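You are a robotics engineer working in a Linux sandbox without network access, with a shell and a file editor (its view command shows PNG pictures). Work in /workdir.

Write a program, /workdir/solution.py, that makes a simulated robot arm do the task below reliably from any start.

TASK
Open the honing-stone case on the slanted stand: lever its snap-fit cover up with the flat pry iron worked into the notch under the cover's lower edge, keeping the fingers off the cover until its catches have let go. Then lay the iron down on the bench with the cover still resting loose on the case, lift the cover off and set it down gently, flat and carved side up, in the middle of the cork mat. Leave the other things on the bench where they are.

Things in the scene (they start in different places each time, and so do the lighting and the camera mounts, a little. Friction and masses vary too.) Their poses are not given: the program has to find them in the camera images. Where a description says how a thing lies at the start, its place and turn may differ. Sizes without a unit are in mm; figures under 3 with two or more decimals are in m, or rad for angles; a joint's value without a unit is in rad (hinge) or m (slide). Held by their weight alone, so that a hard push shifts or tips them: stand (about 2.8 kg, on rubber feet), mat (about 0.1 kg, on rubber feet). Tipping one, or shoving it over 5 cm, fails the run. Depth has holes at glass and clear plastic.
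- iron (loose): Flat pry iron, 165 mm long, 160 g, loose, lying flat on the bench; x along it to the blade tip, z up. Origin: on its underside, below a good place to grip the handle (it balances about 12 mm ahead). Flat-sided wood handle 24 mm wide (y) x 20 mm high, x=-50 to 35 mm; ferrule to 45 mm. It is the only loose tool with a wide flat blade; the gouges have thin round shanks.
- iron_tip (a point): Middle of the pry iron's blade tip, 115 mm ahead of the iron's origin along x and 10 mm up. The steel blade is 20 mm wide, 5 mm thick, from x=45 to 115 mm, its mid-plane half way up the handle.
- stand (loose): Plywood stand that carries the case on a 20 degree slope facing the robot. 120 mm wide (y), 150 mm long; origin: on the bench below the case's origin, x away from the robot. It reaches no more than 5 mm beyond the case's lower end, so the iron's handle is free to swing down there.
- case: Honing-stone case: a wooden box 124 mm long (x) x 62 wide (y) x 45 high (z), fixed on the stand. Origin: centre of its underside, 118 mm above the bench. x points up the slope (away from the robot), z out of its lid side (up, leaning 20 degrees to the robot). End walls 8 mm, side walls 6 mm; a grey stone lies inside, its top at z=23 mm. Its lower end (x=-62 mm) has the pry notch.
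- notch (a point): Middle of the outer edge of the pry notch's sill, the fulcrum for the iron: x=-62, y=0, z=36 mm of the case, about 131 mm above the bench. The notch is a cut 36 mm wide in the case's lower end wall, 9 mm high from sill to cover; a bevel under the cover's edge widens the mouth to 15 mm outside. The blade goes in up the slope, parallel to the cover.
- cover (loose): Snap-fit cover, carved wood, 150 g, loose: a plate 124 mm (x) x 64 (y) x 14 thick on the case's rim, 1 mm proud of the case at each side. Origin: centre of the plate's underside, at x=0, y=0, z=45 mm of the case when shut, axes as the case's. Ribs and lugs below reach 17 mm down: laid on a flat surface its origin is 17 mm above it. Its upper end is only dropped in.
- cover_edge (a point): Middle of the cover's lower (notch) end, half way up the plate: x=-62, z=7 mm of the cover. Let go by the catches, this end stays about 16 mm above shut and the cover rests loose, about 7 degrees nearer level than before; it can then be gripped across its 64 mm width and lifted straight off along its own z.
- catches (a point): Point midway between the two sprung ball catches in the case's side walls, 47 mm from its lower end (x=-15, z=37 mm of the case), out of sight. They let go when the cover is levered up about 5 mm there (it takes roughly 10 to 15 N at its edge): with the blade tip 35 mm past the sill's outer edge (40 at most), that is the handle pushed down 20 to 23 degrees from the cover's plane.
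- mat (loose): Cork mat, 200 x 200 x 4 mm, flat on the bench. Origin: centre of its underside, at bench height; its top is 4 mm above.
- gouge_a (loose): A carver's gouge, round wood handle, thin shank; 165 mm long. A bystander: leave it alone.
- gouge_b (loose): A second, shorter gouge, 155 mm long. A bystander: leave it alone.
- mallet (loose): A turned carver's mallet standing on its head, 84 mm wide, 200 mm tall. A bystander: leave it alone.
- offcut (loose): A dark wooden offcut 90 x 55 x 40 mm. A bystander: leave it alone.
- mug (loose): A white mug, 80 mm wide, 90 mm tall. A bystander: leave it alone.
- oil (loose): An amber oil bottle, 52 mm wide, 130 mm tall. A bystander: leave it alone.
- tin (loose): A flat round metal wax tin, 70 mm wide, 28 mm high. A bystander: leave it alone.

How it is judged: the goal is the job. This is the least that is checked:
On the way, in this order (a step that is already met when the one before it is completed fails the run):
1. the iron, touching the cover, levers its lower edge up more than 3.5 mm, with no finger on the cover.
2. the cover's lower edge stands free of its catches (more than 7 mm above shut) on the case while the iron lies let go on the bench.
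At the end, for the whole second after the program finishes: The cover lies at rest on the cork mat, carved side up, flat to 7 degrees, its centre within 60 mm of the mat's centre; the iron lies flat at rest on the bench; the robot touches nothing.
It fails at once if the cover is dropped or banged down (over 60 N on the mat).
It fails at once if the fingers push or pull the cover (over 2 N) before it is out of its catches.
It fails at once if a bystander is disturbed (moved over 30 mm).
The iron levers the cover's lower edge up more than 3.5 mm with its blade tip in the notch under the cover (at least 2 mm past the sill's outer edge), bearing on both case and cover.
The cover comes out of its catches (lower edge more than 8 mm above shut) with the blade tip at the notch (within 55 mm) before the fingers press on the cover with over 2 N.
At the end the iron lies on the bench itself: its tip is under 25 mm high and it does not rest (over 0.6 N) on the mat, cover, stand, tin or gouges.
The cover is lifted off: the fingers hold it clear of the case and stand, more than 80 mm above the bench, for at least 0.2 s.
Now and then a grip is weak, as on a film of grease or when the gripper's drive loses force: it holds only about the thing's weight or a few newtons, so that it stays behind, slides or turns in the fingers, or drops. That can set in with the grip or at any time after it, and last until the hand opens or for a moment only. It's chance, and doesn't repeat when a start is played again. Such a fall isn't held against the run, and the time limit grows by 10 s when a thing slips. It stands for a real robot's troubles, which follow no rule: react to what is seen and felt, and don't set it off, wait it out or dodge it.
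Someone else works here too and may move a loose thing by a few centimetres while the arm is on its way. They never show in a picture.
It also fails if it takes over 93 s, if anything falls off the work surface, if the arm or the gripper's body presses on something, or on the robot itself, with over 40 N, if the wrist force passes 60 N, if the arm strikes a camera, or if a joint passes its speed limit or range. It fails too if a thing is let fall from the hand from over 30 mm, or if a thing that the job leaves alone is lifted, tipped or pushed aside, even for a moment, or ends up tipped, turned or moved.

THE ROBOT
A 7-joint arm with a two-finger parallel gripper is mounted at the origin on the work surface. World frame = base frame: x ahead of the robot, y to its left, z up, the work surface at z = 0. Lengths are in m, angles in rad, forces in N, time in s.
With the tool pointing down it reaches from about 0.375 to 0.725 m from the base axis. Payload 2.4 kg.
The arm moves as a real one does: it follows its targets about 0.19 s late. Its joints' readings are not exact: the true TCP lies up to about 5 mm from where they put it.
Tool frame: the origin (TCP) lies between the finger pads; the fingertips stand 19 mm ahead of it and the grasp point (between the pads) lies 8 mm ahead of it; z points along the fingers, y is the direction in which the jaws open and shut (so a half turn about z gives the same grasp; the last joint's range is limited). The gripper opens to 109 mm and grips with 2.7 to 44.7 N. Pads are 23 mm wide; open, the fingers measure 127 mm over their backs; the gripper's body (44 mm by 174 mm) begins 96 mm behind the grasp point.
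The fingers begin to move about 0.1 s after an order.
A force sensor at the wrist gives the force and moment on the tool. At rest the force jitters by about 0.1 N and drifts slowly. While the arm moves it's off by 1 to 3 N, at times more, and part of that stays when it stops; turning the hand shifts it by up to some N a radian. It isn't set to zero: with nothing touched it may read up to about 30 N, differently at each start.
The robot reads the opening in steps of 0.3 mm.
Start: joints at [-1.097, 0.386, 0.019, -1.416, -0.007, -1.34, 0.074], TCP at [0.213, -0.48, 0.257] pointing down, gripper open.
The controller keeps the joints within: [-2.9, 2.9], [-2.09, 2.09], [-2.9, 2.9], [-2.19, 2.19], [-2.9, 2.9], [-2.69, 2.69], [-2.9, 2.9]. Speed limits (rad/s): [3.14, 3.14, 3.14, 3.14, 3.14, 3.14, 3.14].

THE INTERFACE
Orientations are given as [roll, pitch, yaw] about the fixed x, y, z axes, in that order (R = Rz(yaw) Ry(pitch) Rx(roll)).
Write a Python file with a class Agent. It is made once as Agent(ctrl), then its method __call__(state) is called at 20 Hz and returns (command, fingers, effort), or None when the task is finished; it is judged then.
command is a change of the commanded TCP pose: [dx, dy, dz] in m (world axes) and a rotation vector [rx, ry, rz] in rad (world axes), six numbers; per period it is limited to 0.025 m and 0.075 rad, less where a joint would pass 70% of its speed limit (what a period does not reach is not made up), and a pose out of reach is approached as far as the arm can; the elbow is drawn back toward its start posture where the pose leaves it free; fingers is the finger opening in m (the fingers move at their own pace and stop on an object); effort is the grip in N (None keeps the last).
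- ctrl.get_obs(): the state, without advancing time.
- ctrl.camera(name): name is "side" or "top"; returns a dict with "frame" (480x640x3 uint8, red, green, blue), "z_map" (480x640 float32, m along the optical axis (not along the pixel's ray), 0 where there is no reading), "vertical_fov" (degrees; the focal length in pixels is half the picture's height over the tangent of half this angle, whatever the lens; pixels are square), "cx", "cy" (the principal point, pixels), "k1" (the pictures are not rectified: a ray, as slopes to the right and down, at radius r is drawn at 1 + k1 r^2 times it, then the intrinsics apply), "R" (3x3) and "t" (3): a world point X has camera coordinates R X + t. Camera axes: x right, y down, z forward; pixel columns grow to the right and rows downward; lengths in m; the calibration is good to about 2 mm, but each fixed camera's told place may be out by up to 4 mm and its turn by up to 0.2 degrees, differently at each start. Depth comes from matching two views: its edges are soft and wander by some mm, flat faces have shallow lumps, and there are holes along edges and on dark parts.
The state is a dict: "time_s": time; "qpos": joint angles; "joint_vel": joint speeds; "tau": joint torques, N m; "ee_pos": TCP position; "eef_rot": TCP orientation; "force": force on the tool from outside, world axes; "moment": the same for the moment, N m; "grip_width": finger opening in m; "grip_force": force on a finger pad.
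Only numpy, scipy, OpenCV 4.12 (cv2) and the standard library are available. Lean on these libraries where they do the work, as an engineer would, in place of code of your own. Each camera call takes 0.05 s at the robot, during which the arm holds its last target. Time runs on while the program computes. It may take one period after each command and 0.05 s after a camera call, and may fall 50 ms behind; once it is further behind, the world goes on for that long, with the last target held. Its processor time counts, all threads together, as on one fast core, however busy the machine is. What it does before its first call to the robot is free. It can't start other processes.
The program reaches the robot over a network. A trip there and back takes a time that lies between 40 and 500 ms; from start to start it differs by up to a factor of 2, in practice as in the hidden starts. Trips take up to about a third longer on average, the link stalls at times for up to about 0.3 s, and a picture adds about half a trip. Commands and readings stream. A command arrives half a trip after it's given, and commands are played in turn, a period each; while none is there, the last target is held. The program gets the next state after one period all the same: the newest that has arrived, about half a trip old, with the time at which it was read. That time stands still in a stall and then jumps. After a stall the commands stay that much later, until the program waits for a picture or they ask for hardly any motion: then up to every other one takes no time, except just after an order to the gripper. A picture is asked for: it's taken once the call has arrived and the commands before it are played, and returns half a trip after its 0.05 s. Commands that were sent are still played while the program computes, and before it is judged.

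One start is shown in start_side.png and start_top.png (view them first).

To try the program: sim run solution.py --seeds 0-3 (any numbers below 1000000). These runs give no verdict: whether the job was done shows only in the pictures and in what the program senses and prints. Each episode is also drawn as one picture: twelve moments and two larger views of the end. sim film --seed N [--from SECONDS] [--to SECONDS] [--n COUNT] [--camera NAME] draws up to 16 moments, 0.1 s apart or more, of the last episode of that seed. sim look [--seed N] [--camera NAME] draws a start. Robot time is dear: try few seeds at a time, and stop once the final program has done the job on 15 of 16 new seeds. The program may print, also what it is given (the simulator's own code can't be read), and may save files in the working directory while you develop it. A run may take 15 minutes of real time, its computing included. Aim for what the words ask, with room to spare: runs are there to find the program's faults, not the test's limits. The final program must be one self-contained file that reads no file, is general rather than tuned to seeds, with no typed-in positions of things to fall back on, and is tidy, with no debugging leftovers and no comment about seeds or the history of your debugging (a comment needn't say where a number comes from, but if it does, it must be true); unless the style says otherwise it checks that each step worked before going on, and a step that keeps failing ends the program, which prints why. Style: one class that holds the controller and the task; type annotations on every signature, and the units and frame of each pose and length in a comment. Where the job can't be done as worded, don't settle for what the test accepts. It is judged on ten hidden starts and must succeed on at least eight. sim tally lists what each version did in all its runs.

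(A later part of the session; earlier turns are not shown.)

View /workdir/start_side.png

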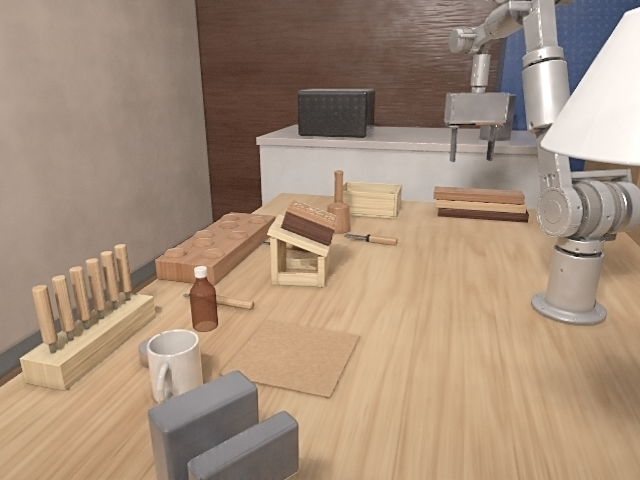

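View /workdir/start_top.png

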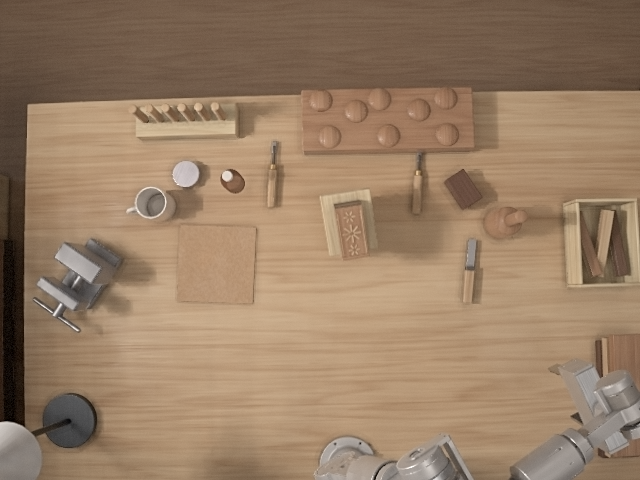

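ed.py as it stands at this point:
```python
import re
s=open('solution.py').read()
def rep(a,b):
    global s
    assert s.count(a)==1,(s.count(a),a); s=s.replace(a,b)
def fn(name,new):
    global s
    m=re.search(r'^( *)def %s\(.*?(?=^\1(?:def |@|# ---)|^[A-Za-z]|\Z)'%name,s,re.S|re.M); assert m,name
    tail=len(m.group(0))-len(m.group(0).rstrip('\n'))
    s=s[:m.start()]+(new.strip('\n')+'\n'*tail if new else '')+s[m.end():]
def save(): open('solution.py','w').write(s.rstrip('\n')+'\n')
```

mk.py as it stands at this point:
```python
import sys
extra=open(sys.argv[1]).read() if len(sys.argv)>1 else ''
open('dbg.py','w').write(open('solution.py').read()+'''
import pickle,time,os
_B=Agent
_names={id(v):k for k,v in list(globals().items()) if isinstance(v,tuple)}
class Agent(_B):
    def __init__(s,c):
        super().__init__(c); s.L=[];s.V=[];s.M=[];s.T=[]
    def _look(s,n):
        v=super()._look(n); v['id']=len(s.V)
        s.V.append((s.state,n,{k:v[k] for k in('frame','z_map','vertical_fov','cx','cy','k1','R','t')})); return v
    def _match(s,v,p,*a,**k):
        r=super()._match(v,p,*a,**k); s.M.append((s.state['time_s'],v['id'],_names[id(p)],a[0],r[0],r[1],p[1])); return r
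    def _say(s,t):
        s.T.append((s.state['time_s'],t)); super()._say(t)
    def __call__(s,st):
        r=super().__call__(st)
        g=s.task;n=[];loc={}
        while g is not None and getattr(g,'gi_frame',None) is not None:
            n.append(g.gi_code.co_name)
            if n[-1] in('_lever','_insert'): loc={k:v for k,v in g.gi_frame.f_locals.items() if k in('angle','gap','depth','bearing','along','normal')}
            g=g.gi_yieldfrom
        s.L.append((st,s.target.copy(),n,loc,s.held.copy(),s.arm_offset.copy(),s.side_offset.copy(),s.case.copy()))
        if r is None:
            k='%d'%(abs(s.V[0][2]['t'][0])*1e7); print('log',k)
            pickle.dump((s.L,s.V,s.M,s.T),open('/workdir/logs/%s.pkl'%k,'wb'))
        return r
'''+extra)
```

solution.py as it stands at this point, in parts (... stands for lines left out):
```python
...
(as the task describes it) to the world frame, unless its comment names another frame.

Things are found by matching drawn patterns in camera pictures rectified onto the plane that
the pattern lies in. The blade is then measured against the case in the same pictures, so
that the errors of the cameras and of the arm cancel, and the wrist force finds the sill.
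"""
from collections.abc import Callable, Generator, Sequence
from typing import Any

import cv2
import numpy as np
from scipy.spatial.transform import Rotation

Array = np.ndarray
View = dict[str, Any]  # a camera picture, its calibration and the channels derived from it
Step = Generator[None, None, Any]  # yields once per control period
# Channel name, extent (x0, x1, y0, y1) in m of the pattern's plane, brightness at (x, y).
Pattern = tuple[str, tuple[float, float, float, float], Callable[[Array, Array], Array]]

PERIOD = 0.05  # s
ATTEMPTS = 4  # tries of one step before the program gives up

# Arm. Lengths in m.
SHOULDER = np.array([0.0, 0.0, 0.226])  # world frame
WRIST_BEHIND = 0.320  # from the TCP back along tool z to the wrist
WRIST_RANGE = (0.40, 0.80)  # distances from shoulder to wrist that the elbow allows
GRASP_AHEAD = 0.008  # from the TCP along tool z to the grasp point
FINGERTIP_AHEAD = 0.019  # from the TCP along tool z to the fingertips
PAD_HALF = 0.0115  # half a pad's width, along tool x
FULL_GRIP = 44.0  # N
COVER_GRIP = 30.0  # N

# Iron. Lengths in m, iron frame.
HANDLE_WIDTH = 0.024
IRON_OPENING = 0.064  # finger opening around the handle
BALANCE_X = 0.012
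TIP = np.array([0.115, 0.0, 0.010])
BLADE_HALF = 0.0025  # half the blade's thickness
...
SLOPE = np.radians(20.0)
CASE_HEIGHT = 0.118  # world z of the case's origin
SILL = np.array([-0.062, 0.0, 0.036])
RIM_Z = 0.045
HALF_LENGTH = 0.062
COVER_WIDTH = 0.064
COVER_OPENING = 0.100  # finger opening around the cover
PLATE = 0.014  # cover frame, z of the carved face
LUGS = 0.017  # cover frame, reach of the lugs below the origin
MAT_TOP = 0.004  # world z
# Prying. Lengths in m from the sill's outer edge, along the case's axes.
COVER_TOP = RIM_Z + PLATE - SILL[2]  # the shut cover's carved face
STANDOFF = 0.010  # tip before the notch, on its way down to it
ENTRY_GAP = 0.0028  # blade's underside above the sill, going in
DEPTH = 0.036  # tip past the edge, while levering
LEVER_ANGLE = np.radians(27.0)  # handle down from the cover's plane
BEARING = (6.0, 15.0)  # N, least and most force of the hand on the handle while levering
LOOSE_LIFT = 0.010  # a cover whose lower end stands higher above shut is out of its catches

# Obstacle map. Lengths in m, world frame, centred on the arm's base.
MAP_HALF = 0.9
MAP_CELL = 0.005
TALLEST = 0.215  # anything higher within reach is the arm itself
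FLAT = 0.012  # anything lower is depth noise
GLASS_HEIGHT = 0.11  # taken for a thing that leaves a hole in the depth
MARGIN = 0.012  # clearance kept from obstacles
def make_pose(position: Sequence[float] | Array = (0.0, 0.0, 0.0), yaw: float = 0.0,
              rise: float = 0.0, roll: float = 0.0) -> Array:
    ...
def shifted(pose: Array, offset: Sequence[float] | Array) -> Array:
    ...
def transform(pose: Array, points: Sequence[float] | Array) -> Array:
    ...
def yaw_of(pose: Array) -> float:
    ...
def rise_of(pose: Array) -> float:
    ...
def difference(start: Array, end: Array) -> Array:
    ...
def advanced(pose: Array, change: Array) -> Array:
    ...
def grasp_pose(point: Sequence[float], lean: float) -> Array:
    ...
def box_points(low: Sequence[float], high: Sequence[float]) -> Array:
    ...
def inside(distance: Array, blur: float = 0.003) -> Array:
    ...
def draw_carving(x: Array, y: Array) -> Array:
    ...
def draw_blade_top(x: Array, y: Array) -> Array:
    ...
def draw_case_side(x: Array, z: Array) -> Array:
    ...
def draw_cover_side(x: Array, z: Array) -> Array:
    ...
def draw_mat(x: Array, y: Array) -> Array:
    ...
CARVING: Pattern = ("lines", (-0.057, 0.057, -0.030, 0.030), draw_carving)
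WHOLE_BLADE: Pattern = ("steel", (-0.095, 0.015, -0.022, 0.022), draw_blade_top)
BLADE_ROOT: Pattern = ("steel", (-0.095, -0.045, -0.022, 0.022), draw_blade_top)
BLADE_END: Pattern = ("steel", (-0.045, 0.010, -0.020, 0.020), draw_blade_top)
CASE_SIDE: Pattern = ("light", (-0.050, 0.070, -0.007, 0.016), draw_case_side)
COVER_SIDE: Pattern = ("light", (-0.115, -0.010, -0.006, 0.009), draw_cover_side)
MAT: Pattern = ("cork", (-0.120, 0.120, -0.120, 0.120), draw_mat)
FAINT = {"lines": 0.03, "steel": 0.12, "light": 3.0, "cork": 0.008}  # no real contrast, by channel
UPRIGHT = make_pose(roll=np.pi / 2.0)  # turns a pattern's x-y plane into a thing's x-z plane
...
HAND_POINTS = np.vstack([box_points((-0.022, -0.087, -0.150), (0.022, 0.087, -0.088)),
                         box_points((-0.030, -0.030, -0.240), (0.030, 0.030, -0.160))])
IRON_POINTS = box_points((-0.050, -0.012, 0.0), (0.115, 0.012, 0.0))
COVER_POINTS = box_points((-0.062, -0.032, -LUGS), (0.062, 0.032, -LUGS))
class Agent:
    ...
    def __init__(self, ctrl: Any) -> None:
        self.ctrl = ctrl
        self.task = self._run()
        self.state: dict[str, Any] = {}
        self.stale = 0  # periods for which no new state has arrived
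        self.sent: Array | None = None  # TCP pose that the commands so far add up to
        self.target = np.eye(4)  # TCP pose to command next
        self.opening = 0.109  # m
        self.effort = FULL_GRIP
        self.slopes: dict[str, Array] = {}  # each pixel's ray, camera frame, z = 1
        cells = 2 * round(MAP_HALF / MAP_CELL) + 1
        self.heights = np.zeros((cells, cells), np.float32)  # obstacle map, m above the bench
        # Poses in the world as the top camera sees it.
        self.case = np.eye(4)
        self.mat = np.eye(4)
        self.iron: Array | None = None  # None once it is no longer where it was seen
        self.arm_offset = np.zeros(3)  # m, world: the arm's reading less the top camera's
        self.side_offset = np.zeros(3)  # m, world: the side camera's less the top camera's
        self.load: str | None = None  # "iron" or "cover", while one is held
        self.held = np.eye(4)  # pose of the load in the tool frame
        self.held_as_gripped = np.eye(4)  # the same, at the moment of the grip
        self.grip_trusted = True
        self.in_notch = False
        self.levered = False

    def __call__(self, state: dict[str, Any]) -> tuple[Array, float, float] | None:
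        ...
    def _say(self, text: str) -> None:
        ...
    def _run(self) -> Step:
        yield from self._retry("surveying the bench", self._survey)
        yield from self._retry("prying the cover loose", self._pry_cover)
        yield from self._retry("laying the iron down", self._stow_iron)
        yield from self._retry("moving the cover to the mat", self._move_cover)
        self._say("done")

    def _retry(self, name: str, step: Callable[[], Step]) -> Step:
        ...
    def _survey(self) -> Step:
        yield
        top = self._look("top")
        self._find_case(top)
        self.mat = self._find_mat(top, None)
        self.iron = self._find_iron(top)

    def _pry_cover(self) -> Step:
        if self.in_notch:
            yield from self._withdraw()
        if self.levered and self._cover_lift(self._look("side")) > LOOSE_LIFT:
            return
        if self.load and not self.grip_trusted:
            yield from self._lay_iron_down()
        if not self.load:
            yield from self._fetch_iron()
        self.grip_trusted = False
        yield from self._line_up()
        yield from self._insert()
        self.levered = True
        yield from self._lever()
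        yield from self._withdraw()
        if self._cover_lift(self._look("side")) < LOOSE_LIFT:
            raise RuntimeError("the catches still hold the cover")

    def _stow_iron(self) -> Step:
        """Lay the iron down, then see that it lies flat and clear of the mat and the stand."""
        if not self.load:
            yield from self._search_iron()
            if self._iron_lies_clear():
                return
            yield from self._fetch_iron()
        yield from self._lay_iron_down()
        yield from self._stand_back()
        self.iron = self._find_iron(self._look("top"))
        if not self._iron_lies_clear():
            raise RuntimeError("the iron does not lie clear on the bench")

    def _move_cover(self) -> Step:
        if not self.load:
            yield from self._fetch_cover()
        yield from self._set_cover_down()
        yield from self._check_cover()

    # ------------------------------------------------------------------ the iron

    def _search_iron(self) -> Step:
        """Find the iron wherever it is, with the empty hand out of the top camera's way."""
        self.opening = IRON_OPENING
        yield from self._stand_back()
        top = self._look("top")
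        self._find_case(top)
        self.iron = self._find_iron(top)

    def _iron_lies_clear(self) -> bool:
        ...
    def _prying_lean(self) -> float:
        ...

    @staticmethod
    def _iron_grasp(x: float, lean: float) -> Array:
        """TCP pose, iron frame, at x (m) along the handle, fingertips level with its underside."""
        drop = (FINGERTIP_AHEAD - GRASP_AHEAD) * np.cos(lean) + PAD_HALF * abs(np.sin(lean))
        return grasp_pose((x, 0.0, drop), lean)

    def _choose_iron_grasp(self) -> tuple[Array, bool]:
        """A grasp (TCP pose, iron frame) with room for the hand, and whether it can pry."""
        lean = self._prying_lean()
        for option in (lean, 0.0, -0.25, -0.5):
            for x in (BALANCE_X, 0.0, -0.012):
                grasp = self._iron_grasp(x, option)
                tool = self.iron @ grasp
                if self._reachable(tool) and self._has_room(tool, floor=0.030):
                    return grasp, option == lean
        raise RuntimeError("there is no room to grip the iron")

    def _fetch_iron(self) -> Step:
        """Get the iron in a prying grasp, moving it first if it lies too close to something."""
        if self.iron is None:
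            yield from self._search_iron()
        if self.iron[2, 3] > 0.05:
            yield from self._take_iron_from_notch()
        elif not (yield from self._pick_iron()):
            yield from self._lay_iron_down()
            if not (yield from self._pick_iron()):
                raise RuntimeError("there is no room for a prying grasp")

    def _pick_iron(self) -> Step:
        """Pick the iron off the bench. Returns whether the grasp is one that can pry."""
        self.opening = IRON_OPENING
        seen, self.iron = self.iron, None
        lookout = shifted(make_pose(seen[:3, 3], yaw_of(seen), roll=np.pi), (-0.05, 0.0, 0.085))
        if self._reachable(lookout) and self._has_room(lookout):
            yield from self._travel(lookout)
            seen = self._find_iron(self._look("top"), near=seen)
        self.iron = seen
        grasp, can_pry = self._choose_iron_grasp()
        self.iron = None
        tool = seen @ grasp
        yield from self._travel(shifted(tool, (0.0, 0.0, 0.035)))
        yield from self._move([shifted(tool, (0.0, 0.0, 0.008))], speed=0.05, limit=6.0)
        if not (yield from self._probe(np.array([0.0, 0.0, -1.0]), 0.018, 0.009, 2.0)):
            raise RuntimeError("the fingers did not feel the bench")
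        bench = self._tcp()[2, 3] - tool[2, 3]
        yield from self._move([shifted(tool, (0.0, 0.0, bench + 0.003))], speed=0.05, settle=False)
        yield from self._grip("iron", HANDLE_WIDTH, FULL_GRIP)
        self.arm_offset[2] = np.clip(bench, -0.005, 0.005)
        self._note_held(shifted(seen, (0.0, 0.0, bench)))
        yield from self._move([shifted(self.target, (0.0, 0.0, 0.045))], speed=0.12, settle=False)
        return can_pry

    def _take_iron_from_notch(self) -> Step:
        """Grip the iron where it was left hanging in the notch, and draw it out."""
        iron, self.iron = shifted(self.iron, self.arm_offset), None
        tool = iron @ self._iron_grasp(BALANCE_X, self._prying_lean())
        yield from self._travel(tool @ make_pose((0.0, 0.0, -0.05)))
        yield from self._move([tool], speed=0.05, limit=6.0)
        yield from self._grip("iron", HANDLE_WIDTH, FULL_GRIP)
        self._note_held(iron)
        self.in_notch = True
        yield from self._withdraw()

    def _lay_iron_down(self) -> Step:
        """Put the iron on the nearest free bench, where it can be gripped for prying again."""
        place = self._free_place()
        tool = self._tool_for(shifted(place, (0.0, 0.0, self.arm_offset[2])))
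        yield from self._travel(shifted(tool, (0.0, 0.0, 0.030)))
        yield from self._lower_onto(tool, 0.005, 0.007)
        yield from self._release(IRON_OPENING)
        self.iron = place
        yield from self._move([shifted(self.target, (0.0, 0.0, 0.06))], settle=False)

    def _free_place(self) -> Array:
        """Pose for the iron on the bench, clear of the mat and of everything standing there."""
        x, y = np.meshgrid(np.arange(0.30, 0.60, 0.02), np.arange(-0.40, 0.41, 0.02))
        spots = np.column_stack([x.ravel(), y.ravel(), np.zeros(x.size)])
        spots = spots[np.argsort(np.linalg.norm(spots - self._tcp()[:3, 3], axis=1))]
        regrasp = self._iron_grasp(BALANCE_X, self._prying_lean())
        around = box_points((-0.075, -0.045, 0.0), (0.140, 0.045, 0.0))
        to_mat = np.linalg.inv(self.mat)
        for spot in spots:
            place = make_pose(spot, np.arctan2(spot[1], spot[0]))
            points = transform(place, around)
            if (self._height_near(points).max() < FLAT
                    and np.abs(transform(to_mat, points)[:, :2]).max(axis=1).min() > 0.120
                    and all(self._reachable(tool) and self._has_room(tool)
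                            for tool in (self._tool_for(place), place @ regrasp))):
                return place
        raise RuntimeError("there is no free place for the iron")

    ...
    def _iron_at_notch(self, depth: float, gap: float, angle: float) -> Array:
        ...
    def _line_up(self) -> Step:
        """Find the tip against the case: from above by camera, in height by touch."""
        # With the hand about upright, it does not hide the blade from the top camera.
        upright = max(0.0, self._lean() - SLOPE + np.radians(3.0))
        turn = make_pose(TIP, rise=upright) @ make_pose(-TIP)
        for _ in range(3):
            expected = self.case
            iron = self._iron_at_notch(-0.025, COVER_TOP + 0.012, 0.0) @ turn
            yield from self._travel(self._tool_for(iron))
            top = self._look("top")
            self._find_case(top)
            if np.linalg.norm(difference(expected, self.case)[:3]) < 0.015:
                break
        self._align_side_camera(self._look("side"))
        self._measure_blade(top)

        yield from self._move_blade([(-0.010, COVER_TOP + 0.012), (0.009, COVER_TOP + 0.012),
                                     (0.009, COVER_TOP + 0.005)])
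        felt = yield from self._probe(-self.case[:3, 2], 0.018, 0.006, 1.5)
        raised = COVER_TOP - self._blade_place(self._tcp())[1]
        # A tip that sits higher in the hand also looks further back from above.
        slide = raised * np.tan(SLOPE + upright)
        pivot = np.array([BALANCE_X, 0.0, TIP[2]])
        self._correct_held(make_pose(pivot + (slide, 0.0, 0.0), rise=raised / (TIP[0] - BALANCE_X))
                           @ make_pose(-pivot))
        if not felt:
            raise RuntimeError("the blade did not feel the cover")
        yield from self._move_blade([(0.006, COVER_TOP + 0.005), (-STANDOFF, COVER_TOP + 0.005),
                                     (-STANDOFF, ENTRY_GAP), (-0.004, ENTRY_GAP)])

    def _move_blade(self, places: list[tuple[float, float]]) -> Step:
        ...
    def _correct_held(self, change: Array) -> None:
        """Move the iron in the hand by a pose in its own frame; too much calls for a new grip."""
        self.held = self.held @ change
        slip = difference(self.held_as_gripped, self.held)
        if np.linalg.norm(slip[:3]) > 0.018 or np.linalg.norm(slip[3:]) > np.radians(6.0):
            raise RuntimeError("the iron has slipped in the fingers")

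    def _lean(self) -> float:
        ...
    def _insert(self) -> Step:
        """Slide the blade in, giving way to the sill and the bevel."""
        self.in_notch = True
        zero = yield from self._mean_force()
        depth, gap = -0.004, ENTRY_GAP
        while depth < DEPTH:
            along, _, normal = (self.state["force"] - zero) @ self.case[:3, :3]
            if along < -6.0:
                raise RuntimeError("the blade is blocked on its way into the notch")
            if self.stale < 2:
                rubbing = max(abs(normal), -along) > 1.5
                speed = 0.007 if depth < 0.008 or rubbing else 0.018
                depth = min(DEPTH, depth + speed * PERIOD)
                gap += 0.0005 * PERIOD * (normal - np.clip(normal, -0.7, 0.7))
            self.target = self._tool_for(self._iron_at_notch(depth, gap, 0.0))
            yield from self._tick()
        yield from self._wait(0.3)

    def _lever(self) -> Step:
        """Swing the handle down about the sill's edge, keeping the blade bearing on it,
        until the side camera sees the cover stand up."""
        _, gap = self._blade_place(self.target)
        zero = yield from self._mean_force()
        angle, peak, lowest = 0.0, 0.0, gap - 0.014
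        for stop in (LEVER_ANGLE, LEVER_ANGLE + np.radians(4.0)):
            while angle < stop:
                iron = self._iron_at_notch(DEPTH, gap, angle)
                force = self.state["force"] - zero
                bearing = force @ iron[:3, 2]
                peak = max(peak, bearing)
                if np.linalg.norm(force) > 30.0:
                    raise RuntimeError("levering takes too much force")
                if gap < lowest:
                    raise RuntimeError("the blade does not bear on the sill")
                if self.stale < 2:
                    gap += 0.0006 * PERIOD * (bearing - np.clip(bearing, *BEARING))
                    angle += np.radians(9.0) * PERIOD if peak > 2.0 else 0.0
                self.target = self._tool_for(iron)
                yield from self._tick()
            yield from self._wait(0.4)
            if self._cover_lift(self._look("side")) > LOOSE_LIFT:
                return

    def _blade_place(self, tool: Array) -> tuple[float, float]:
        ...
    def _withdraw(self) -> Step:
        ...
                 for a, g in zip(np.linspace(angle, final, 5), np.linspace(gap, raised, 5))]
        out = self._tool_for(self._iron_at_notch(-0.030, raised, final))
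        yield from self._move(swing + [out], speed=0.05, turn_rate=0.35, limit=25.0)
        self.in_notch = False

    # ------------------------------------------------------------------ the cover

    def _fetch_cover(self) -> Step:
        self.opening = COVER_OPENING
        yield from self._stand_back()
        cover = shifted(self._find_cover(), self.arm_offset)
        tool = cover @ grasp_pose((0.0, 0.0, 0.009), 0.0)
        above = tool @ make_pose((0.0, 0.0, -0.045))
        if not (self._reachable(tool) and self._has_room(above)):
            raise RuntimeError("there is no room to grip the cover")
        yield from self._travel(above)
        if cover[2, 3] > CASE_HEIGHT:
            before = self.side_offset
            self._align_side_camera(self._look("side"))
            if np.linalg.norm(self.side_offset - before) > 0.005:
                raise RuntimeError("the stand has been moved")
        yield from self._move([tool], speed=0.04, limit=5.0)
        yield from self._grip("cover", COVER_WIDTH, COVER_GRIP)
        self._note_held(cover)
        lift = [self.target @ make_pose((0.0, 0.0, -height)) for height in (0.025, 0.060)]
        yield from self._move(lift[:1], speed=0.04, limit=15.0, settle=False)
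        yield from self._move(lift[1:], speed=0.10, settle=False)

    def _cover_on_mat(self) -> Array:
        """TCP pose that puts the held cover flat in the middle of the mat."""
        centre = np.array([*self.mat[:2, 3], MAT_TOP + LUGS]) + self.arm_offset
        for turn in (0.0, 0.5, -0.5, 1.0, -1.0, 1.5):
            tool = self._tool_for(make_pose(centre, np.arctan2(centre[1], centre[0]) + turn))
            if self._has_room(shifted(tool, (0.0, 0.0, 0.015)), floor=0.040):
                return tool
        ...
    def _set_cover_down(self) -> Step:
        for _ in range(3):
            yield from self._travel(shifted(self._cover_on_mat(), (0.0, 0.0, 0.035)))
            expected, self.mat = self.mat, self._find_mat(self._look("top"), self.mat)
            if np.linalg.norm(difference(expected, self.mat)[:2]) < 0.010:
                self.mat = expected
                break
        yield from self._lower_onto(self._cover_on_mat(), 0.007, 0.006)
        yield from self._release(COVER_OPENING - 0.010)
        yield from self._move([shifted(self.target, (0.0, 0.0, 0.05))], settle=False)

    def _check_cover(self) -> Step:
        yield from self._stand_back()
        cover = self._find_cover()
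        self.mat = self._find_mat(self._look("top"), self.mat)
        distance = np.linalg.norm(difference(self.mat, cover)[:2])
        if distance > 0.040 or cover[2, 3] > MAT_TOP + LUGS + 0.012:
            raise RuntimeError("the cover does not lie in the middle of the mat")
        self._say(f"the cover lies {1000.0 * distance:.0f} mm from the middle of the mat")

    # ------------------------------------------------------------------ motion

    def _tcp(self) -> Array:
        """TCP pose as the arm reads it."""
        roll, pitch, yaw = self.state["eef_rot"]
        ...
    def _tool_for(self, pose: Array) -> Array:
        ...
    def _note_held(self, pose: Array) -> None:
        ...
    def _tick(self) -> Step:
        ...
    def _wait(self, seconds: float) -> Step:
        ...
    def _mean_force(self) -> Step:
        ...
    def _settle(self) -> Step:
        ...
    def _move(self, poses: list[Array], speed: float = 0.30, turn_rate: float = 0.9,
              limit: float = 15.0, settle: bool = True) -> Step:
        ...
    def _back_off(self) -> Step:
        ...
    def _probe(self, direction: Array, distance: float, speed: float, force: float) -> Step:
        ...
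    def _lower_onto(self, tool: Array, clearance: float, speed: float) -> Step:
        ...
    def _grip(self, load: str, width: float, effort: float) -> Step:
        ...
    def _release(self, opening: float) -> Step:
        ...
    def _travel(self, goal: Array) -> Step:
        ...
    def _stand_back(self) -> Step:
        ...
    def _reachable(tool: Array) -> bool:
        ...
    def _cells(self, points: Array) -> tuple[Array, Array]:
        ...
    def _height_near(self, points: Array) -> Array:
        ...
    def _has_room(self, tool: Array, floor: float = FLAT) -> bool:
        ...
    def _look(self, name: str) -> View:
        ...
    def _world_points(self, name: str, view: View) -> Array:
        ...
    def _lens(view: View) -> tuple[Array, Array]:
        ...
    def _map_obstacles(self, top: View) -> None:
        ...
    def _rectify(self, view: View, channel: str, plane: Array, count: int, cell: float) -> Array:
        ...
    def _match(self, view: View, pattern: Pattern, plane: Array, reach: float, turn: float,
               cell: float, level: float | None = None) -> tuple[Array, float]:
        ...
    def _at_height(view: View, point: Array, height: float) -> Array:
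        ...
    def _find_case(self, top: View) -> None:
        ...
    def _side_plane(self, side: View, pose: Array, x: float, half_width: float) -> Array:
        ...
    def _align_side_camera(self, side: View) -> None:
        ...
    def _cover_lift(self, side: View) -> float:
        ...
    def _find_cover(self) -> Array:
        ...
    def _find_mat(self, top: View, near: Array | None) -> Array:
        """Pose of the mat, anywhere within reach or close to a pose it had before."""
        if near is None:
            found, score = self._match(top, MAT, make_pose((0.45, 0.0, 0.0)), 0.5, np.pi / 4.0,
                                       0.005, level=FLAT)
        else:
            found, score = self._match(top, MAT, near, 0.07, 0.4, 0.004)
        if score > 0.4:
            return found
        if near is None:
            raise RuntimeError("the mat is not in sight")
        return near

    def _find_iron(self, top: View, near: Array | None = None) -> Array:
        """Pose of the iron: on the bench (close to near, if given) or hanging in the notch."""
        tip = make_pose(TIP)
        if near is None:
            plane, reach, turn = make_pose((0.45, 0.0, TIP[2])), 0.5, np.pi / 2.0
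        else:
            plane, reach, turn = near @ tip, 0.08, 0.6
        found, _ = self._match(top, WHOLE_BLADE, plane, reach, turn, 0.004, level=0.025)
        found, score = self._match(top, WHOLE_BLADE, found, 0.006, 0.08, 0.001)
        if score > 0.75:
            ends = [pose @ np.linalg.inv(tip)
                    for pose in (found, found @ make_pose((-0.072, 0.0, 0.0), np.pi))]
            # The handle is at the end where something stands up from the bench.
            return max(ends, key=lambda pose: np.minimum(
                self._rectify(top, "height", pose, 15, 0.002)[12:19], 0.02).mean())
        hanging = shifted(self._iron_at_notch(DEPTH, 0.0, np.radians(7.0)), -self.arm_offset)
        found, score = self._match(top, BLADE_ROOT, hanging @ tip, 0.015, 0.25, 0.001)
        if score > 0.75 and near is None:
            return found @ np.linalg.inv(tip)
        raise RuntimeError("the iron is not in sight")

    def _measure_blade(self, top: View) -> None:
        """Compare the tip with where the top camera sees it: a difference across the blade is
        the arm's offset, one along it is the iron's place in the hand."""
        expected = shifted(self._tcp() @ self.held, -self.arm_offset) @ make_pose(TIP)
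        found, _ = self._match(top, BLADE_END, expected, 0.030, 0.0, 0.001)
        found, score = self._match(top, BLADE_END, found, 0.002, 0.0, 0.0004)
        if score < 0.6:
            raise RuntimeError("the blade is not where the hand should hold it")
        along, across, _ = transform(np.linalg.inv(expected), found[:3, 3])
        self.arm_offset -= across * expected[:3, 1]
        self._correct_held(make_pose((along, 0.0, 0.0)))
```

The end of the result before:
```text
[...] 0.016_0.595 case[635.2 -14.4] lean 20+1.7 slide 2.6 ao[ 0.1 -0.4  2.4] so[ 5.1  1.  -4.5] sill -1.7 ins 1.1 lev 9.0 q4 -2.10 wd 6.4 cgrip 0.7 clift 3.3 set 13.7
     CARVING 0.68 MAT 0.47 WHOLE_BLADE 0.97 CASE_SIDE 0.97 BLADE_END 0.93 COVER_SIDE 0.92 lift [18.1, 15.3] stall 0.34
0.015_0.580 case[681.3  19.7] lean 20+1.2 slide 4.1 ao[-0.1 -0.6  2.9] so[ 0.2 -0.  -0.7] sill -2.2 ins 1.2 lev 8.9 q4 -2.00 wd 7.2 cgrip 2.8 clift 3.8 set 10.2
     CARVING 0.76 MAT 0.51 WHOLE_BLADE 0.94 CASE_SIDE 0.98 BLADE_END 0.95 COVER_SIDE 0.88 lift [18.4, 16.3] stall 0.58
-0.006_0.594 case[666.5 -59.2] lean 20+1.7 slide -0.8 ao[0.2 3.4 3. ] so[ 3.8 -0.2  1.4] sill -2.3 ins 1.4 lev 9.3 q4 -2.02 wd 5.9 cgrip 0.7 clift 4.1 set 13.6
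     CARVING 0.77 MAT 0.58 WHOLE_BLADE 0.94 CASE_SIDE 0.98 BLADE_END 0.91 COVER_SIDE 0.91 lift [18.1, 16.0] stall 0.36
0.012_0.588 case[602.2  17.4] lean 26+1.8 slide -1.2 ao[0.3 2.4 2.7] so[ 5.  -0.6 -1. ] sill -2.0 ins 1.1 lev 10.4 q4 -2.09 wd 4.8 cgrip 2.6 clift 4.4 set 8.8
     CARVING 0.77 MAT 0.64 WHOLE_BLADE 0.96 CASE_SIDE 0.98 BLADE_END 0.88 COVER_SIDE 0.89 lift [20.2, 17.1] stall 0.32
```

```bash
cd /workdir; cat > e3.py <<'E'
from ed import *
rep('FULL_GRIP = 44.0  # N\n','FULL_GRIP = 44.0  # N\n')
rep('GRASP_AHEAD = 0.008','''SEARCH_CENTRE = (0.45, 0.0, 0.0)  # world frame, middle of the bench that the arm can reach
SEARCH_REACH = 0.5  # how far from there things are looked for
GRASP_AHEAD = 0.008''')
rep('''        self.grip_trusted = False
        yield from self._line_up()''','''        yield from self._line_up()''')
rep('''            raise RuntimeError("the catches still hold the cover")''','''            raise self._bad_grip("the catches still hold the cover")

    def _bad_grip(self, reason: str) -> RuntimeError:
        """A setback after which the iron has to be laid down and gripped afresh."""
        self.grip_trusted = False
        return RuntimeError(reason)''')
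for t in ("the blade did not feel the cover","the iron has slipped in the fingers","the blade does not bear on the sill","the blade is not where the hand should hold it"):
    rep('RuntimeError("%s")'%t,'self._bad_grip("%s")'%t)
fn('_stow_iron','''
    def _stow_iron(self) -> Step:
        """Lay the iron down, and see that it lies flat on the bench and off the mat."""
        if not self.load:
            if (yield from self._search(self._iron_lies_clear)):
                return
            yield from self._fetch_iron()
        yield from self._lay_iron_down()
        if not (yield from self._search(self._iron_lies_clear)):
            raise RuntimeError("the iron does not lie clear on the bench")
''')
fn('_search_iron','')
fn('_iron_lies_clear','''
    def _iron_lies_clear(self, top: View) -> bool:
        """Locate the iron and the mat, and tell whether the iron lies on the bench alone."""
        self.iron = self._find_iron(top)
        self.mat = self._find_mat(top, self.mat)
        outline = transform(np.linalg.inv(self.mat) @ self.iron, IRON_POINTS)
        on_mat = np.abs(outline[:, :2]).max(axis=1).min() < 0.103
        heights = self._rectify(top, "height", self.iron @ make_pose((0.035, 0.0, 0.0)), 16, 0.004)
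        flat = self.iron[2, 3] < FLAT and np.percentile(heights[16], 70) < 0.030
        return bool(flat and not on_mat)
''')
fn('_fetch_iron','''
    def _fetch_iron(self) -> Step:
        """Get the iron in a prying grasp, moving it first if it lies too close to something."""
        self.opening = IRON_OPENING
        for _ in range(2):
            iron = yield from self._locate_iron()
            if iron[2, 3] > FLAT:
                yield from self._take_iron_from_notch(iron)
                return
            grasp, can_pry = self._choose_iron_grasp(iron)
            yield from self._pick_iron(iron, grasp)
            if can_pry or self.cover_loose:
                return
            yield from self._lay_iron_down()
        raise RuntimeError("there is no room for a prying grasp")

    def _locate_iron(self) -> Step:
        """Returns the iron's pose, seen from close by if possible, as it may have been moved."""
        seen, self.iron = self.iron, None
        if seen is not None and seen[2, 3] < FLAT:
            above = make_pose(seen[:3, 3], yaw_of(seen), roll=np.pi)
            for height in (0.085, 0.16, 0.24):
                lookout = shifted(above, (-0.065, 0.0, height))
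                if self._reachable(lookout) and self._has_room(lookout):
                    yield from self._travel(lookout)
                    with suppress(RuntimeError):
                        return self._find_iron(self._look("top"), seen)
                    break
        return (yield from self._search(self._find_iron))
''')
rep('from typing import Any','from contextlib import suppress\nfrom typing import Any')
rep('def _choose_iron_grasp(self) ->','def _choose_iron_grasp(self, iron: Array) ->')
rep('tool = self.iron @ grasp','tool = iron @ grasp')
fn('_pick_iron','''
    def _pick_iron(self, iron: Array, grasp: Array) -> Step:
        """Pick the iron up at a grasp (TCP pose, iron frame), feeling for the bench first."""
        tool = iron @ grasp
        yield from self._travel(shifted(tool, 0.035 * UP))
        yield from self._move([shifted(tool, 0.008 * UP)], speed=0.05, limit=6.0)
        if not (yield from self._probe(-UP, 0.018, 0.009, 2.0)):
            raise RuntimeError("the fingers did not feel the bench")
        bench = self._tcp()[2, 3] - tool[2, 3]
        yield from self._move([shifted(tool, (bench + 0.003) * UP)], speed=0.05, settle=False)
        yield from self._grip("iron", HANDLE_WIDTH, FULL_GRIP)
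        self.arm_offset[2] = np.clip(bench, -0.005, 0.005)
        self._note_held(shifted(iron, bench * UP))
        yield from self._move([shifted(self.target, 0.045 * UP)], speed=0.12, settle=False)
''')
rep('def _take_iron_from_notch(self) ->','def _take_iron_from_notch(self, seen: Array) ->')
rep('iron, self.iron = shifted(self.iron, self.arm_offset), None','iron = shifted(seen, self.arm_offset)')
rep('''tool = self._tool_for(shifted(place, (0.0, 0.0, self.arm_offset[2])))''','''tool = self._tool_for(shifted(place, self.arm_offset[2] * UP))''')
rep('''        """Pose for the iron on the bench, clear of the mat and of everything standing there."""''','''        """Pose for the iron on free bench, out of the cover's way from the case to the mat."""''')
rep('''        spots = spots[np.argsort(''','''        to_case = np.linalg.inv(self.case)
        mat_side = np.sign(transform(to_case, self.mat[:3, 3])[1])
        spots = spots[mat_side * transform(to_case, spots)[:, 1] < -0.08]
        spots = spots[np.argsort(''')
rep('''PERIOD = 0.05  # s
''','''PERIOD = 0.05  # s
UP = np.array([0.0, 0.0, 1.0])  # world frame
''')
import re
globals()['s']=None
import ed
ed.s=re.sub(r'shifted\(([\w.]+(?:\(\))?), \(0\.0, 0\.0, ([\d.]+)\)\)',r'shifted(\1, \2 * UP)',ed.s)
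rep('''            if along < -6.0:
''','''            if along < -6.0:
                yield from self._back_off()
''')
rep('''        angle, peak, lowest = 0.0, 0.0, gap - 0.014
''','''        angle = 0.0
''')
rep('''                peak = max(peak, bearing)
''','')
rep('if gap < lowest:','if gap < -0.009:')
rep('np.radians(9.0) * PERIOD if peak > 2.0 else 0.0','np.radians(9.0) * PERIOD * np.clip((bearing - 2.0) / 2.0, 0.0, 1.0)')
fn('_pry_cover','''
    def _pry_cover(self) -> Step:
        if self.in_notch:
            yield from self._withdraw()
        if self.levered:
            self.cover_loose = self._cover_lift(self._look("side")) > LOOSE_LIFT
            if self.cover_loose:
                return
        if self.load and not self.grip_trusted:
            yield from self._lay_iron_down()
        if not self.load:
            yield from self._fetch_iron()
        yield from self._line_up()
        yield from self._insert()
        self.levered = True
        yield from self._lever()
        yield from self._withdraw()
        self.cover_loose = self._cover_lift(self._look("side")) > LOOSE_LIFT
        if not self.cover_loose:
            raise self._bad_grip("the catches still hold the cover")
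''')
rep('        self.levered = False\n','        self.levered = False\n        self.cover_loose = False\n')
fn('_fetch_cover','''
    def _fetch_cover(self) -> Step:
        """Grip the cover across its width and lift it off along its own z."""
        self.opening = COVER_OPENING
        cover = shifted((yield from self._search(self._find_cover)), self.arm_offset)
        case_before = self._case_from_side(self._look("side"))
        for lean in (0.0, -0.4, 0.4):
            tool = cover @ grasp_pose((0.0, 0.0, 0.009), lean)
            if self._reachable(tool) and self._has_room(tool, floor=cover[2, 3] + 0.040):
                break
        else:
            raise RuntimeError("there is no room to grip the cover")
        normal = cover[:3, 2]
        yield from self._travel(shifted(tool, 0.045 * normal))
        if cover[2, 3] > CASE_HEIGHT:
            if np.linalg.norm(self._case_from_side(self._look("side")) - case_before) > 0.004:
                raise RuntimeError("the stand has been moved")
        yield from self._move([tool], speed=0.04, limit=5.0)
        yield from self._grip("cover", COVER_WIDTH, COVER_GRIP)
        self._note_held(cover)
        yield from self._move([shifted(tool, 0.025 * normal)], speed=0.04, settle=False)
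        yield from self._move([shifted(tool, 0.060 * normal)], speed=0.10, settle=False)
''')
fn('_check_cover','''
    def _check_cover(self) -> Step:
        cover = yield from self._search(self._find_cover)
        self.mat = self._find_mat(self._look("top"), self.mat)
        distance = np.linalg.norm(difference(self.mat, cover)[:2])
        if distance > 0.035 or cover[2, 2] < np.cos(np.radians(7.0)):
            raise RuntimeError("the cover does not lie flat in the middle of the mat")
        self._say(f"the cover lies {1000.0 * distance:.0f} mm from the middle of the mat")
''')
rep("self._lower_onto(self._cover_on_mat(), 0.007, 0.006)","self._lower_onto(self._cover_on_mat(), 0.005)")
rep("self._lower_onto(tool, 0.005, 0.007)","self._lower_onto(tool, 0.007)")
fn('_lower_onto','''
    def _lower_onto(self, tool: Array, speed: float) -> Step:
        """Lower the load until it rests, expected at the TCP pose tool, touching down at speed
        (m/s). A load that touches early has turned in the fingers and is pressed level."""
        zero = yield from self._mean_force()
        try:
            yield from self._move([shifted(tool, 0.005 * UP)], speed=0.035, limit=4.0)
        except RuntimeError:
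            if not self.load:
                raise
        # Far enough below the expected height, the load is down even if a weak grip hides it.
        while self.target[2, 3] > tool[2, 3] - 0.014:
            early = self._tcp()[2, 3] > tool[2, 3] + 0.007
            if self.state["force"][2] - zero[2] > (10.0 if early else 2.2):
                break
            if self.stale < 2:
                self.target = shifted(self.target, -speed * PERIOD * UP)
            yield from self._tick()
        yield from self._back_off()
        self.target = shifted(self.target, 0.001 * UP)
        yield from self._wait(0.3)
''')
fn('_stand_back','''
    def _search(self, find: Callable[[View], Any]) -> Step:
        """Draw the empty hand up and toward the base, out of the top camera's way, and return
        what find makes of the picture. If it fails, look once more with the arm swung aside."""
        bearing = np.clip(np.arctan2(self.target[1, 3], self.target[0, 3]), -0.7, 0.7)
        yield from self._stand_back(bearing)
        with suppress(RuntimeError):
            return find(self._look("top"))
        yield from self._stand_back(bearing - np.copysign(0.9, bearing))
        return find(self._look("top"))

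    def _stand_back(self, bearing: float) -> Step:
        """Raise the hand and park it near the base, at a bearing (rad) from world x."""
        position = (0.30 * np.cos(bearing), 0.30 * np.sin(bearing), 0.26)
        goal = make_pose(position, bearing, rise=-0.1, roll=np.pi)
        if np.linalg.norm(difference(self.target, goal)) > 0.05:
            rise = np.clip(goal[2, 3] - self.target[2, 3], 0.0, 0.11)
            yield from self._move([shifted(self.target, rise * UP), goal], speed=0.35)
''')
rep('''        self.iron = place
        yield from self._move([shifted(self.target, 0.06 * UP)], settle=False)
''','''        self.iron = place
        yield from self._move([shifted(self.target, 0.04 * UP)], settle=False)
''')
rep('''        yield from self._move([shifted(self.target, 0.05 * UP)], settle=False)
''','')
fn('_align_side_camera','''
    def _case_from_side(self, side: View) -> Array:
        """How far (m, world axes) from the case's known place the side camera sees it."""
        nominal = self._side_plane(side, self.case, 0.0, 0.031)
        plane, _ = self._match(side, CASE_SIDE, nominal, 0.050, 0.0, 0.001)
        plane, score = self._match(side, CASE_SIDE, plane, 0.002, 0.0, 0.0003)
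        if score < 0.6:
            raise RuntimeError("the side camera does not see the case")
        return plane[:3, 3] - nominal[:3, 3]
''')
rep('''        self._align_side_camera(self._look("side"))
        self._measure_blade''','''        self.side_offset = self._case_from_side(self._look("side"))
        self._measure_blade''')
fn('_find_cover','''
    def _find_cover(self, top: View) -> Array:
        """Pose of the cover, carved side up, lying loose on the case or anywhere on the bench."""
        face = make_pose(PLATE * UP)
        loose = (self.case @ make_pose((HALF_LENGTH, 0.0, RIM_Z), rise=-LOOSE_TILT)
                 @ make_pose((-HALF_LENGTH, 0.0, 0.0)) @ face)
        lying = make_pose((LUGS + PLATE) * UP)
        places = ((loose, 0.06, 0.5),
                  (shifted(lying, self.mat[:3, 3] + MAT_TOP * UP), 0.08, np.pi / 2.0),
                  (shifted(lying, SEARCH_CENTRE), SEARCH_REACH, np.pi / 2.0))
        for plane, reach, turn in places:
            found, _ = self._match(top, CARVING, plane, reach, turn, 0.002, level=0.04)
            found = make_pose(self._at_height(top, found[:3, 3], plane[2, 3]), yaw_of(found),
                              rise_of(plane))
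            found, score = self._match(top, CARVING, self._fit_to_depth(top, found),
                                       0.004, 0.06, 0.0006)
            if score > 0.45:
                return found @ np.linalg.inv(face)
        raise RuntimeError("the cover's carved side is not in sight")

    def _fit_to_depth(self, top: View, face: Array) -> Array:
        """Pose of the cover's face, moved onto the measured surface if that is clearly not
        where the pose puts it, as after a fall."""
        patch = self._rectify(top, "points", face, 12, 0.004)[8:17].reshape(-1, 3)
        x, y, z = transform(np.linalg.inv(face), patch[np.isfinite(patch).all(axis=1)]).T
        along, across, height = np.linalg.lstsq(np.column_stack([x, y, np.ones_like(x)]), z)[0]
        if abs(along) < 0.12 and abs(across) < 0.25 and abs(height) < 0.008:
            return face
        fitted = face @ make_pose(rise=np.arctan(along), roll=np.arctan(across))
        fitted[:3, 3] = self._at_height(top, face[:3, 3], face[2, 3] + height)
        return fitted
''')
rep('LOOSE_LIFT = 0.010','LOOSE_TILT = np.radians(7.4)  # of the loose cover against the case\nLOOSE_LIFT = 0.010')
rep('''            found, score = self._match(top, MAT, make_pose((0.45, 0.0, 0.0)), 0.5, np.pi / 4.0,
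                                       0.005, level=FLAT)''','''            found, score = self._match(top, MAT, make_pose(SEARCH_CENTRE), SEARCH_REACH,
                                       np.pi / 4.0, 0.005, level=FLAT)''')
rep('plane, reach, turn = make_pose((0.45, 0.0, TIP[2])), 0.5, np.pi / 2.0','plane, reach, turn = make_pose(SEARCH_CENTRE + TIP[2] * UP), SEARCH_REACH, np.pi / 2.0')
save()
E
python3 e3.py && grep -n "0.0, 0.0, 0.0[0-9]" solution.py | head -20
cat > inj.py <<'E'

_C=Agent
# scenario chosen by start (keyed on the top camera's t)
import json
PLAN=json.load(open('/workdir/plan.json'))
class Agent(_C):
    fault=None;t0=None;over=False
    def _choose_iron_grasp(s,iron):
        if s.fault and s.fault[0]=='reloc' and not s.over:
            s.over=True; return s._iron_grasp(BALANCE_X,0.),False
        return super()._choose_iron_grasp(iron)
    def __call__(s,st):
        r=super().__call__(st)
        if r is None: return r
        if s.fault is None and s.V:
            for k in range(len(PLAN)):
                try: os.close(os.open('/workdir/claim_%d'%k,os.O_CREAT|os.O_EXCL)); s.fault=PLAN[k]; print('FAULT',s.fault); break
                except FileExistsError: pass
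        if not s.fault or s.over or s.fault[0]=='reloc': return r
        kind,phase,delay,dur=s.fault; n=s.L[-1][2]
        if s.t0 is None and s.load and all(p in n for p in phase): s.t0=st['time_s']+delay
        if s.t0 is not None and st['time_s']>=s.t0:
            if r[1]>0.01 or st['time_s']>s.t0+dur: s.over=True; return r
            if kind=='weak': return r[0],r[1],2.7
            if kind=='drop': return r[0],(0.028 if s.load=='iron' else 0.068),r[2]
        return r
E
cat > fault.sh <<'E'
rm -f claim_*; echo "$2" > plan.json; python3 mk.py inj.py; sim run dbg.py --seeds $1
E
bash fault.sh 8-11 '[["weak",["_pick_iron"],0,99],["weak",["_lever"],2.0,99],["drop",["_line_up","_travel"],1.0,0.35],["drop",["_set_cover_down","_travel"],1.0,0.35]]'
```

```text
548:            tool = cover @ grasp_pose((0.0, 0.0, 0.009), lean)
945:        plane, _ = self._match(side, CASE_SIDE, nominal, 0.050, 0.0, 0.001)
1030:        found, _ = self._match(top, BLADE_END, expected, 0.030, 0.0, 0.001)
seed 8: ran (58.15 s, 0.23 s of it while the program computed)
  peaks (forces smoothed over 0.04 s; joint_speed as a share of its limit): {'wrist_N': 9.7, 'joint_speed': 0.4}; upsets: ['iron was moved 16 mm at 1.9 s']
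  printed:
      0.0 s  surveying the bench
      0.0 s  prying the cover loose
    FAULT ['drop', ['_set_cover_down', '_travel'], 1.0, 0.35]
     29.8 s  laying the iron down
     37.8 s  moving the cover to the mat
     46.4 s  setback: the cover slipped out of the fingers
     46.8 s  moving the cover to the mat
     55.6 s  setback: there is no room for the hand over the mat
     56.0 s  moving the cover to the mat
     56.0 s  setback: there is no room for the hand over the mat
     56.4 s  moving the cover to the mat
     56.4 s  setback: there is no room for the hand over the mat
     56.8 s  giving up: moving the cover to the mat failed 4 times, last because there is no room for the hand over the mat
    log 172042
seed 9: ran (95.85 s, 2.75 s of it while the program computed)
  peaks (forces smoothed over 0.04 s; joint_speed as a share of its limit): {'wrist_N': 17.96, 'joint_speed': 0.32}; upsets: ['iron was moved 22 mm at 3.0 s']
  printed:
      0.0 s  surveying the bench
      0.0 s  prying the cover loose
    FAULT ['weak', ['_lever'], 2.0, 99]
     27.4 s  setback: the blade does not bear on the sill
     27.9 s  prying the cover loose
     31.3 s  setback: the iron slipped out of the fingers
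     31.7 s  prying the cover loose
     59.8 s  laying the iron down
     67.7 s  moving the cover to the mat
     84.3 s  setback: the cover's carved side is not in sight
     84.8 s  moving the cover to the mat
     87.7 s  setback: the cover's carved side is not in sight
     88.2 s  moving the cover to the mat
     90.7 s  setback: the cover's carved side is not in sight
     91.3 s  moving the cover to the mat
     94.1 s  setback: the cover's carved side is not in sight
     94.5 s  giving up: moving the cover to the mat failed 4 times, last because the cover's carved side is not in sight
    log 257773
seed 10: ran (78.68 s, 0.31 s of it while the program computed)
  peaks (forces smoothed over 0.04 s; joint_speed as a share of its limit): {'wrist_N': 12.97, 'joint_speed': 0.41}
  printed:
      0.0 s  surveying the bench
      0.0 s  prying the cover loose
    FAULT ['weak', ['_pick_iron'], 0, 99]
     18.0 s  setback: the iron has slipped in the fingers
     18.4 s  prying the cover loose
     53.3 s  laying the iron down
     60.9 s  moving the cover to the mat
     76.9 s  the cover lies 3 mm from the middle of the mat
     76.9 s  done
    log 136324
seed 11: ran (83.72 s, 0.33 s of it while the program computed)
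  peaks (forces smoothed over 0.04 s; joint_speed as a share of its limit): {'wrist_N': 21.53, 'joint_speed': 0.41}
  printed:
      0.0 s  surveying the bench
      0.0 s  prying the cover loose
    FAULT ['drop', ['_line_up', '_travel'], 1.0, 0.35]
     12.1 s  setback: the iron slipped out of the fingers
     12.5 s  prying the cover loose
     57.0 s  laying the iron down
     65.3 s  moving the cover to the mat
     82.0 s  the cover lies 3 mm from the middle of the mat
     82.0 s  done
    log 300585
seed 8 drawn, picture: /workdir/pics/film_20_8.png
seed 9 drawn, picture: /workdir/pics/film_20_9.png
seed 10 drawn, picture: /workdir/pics/film_20_10.png
seed 11 drawn, picture: /workdir/pics/film_20_11.png
4 run
```

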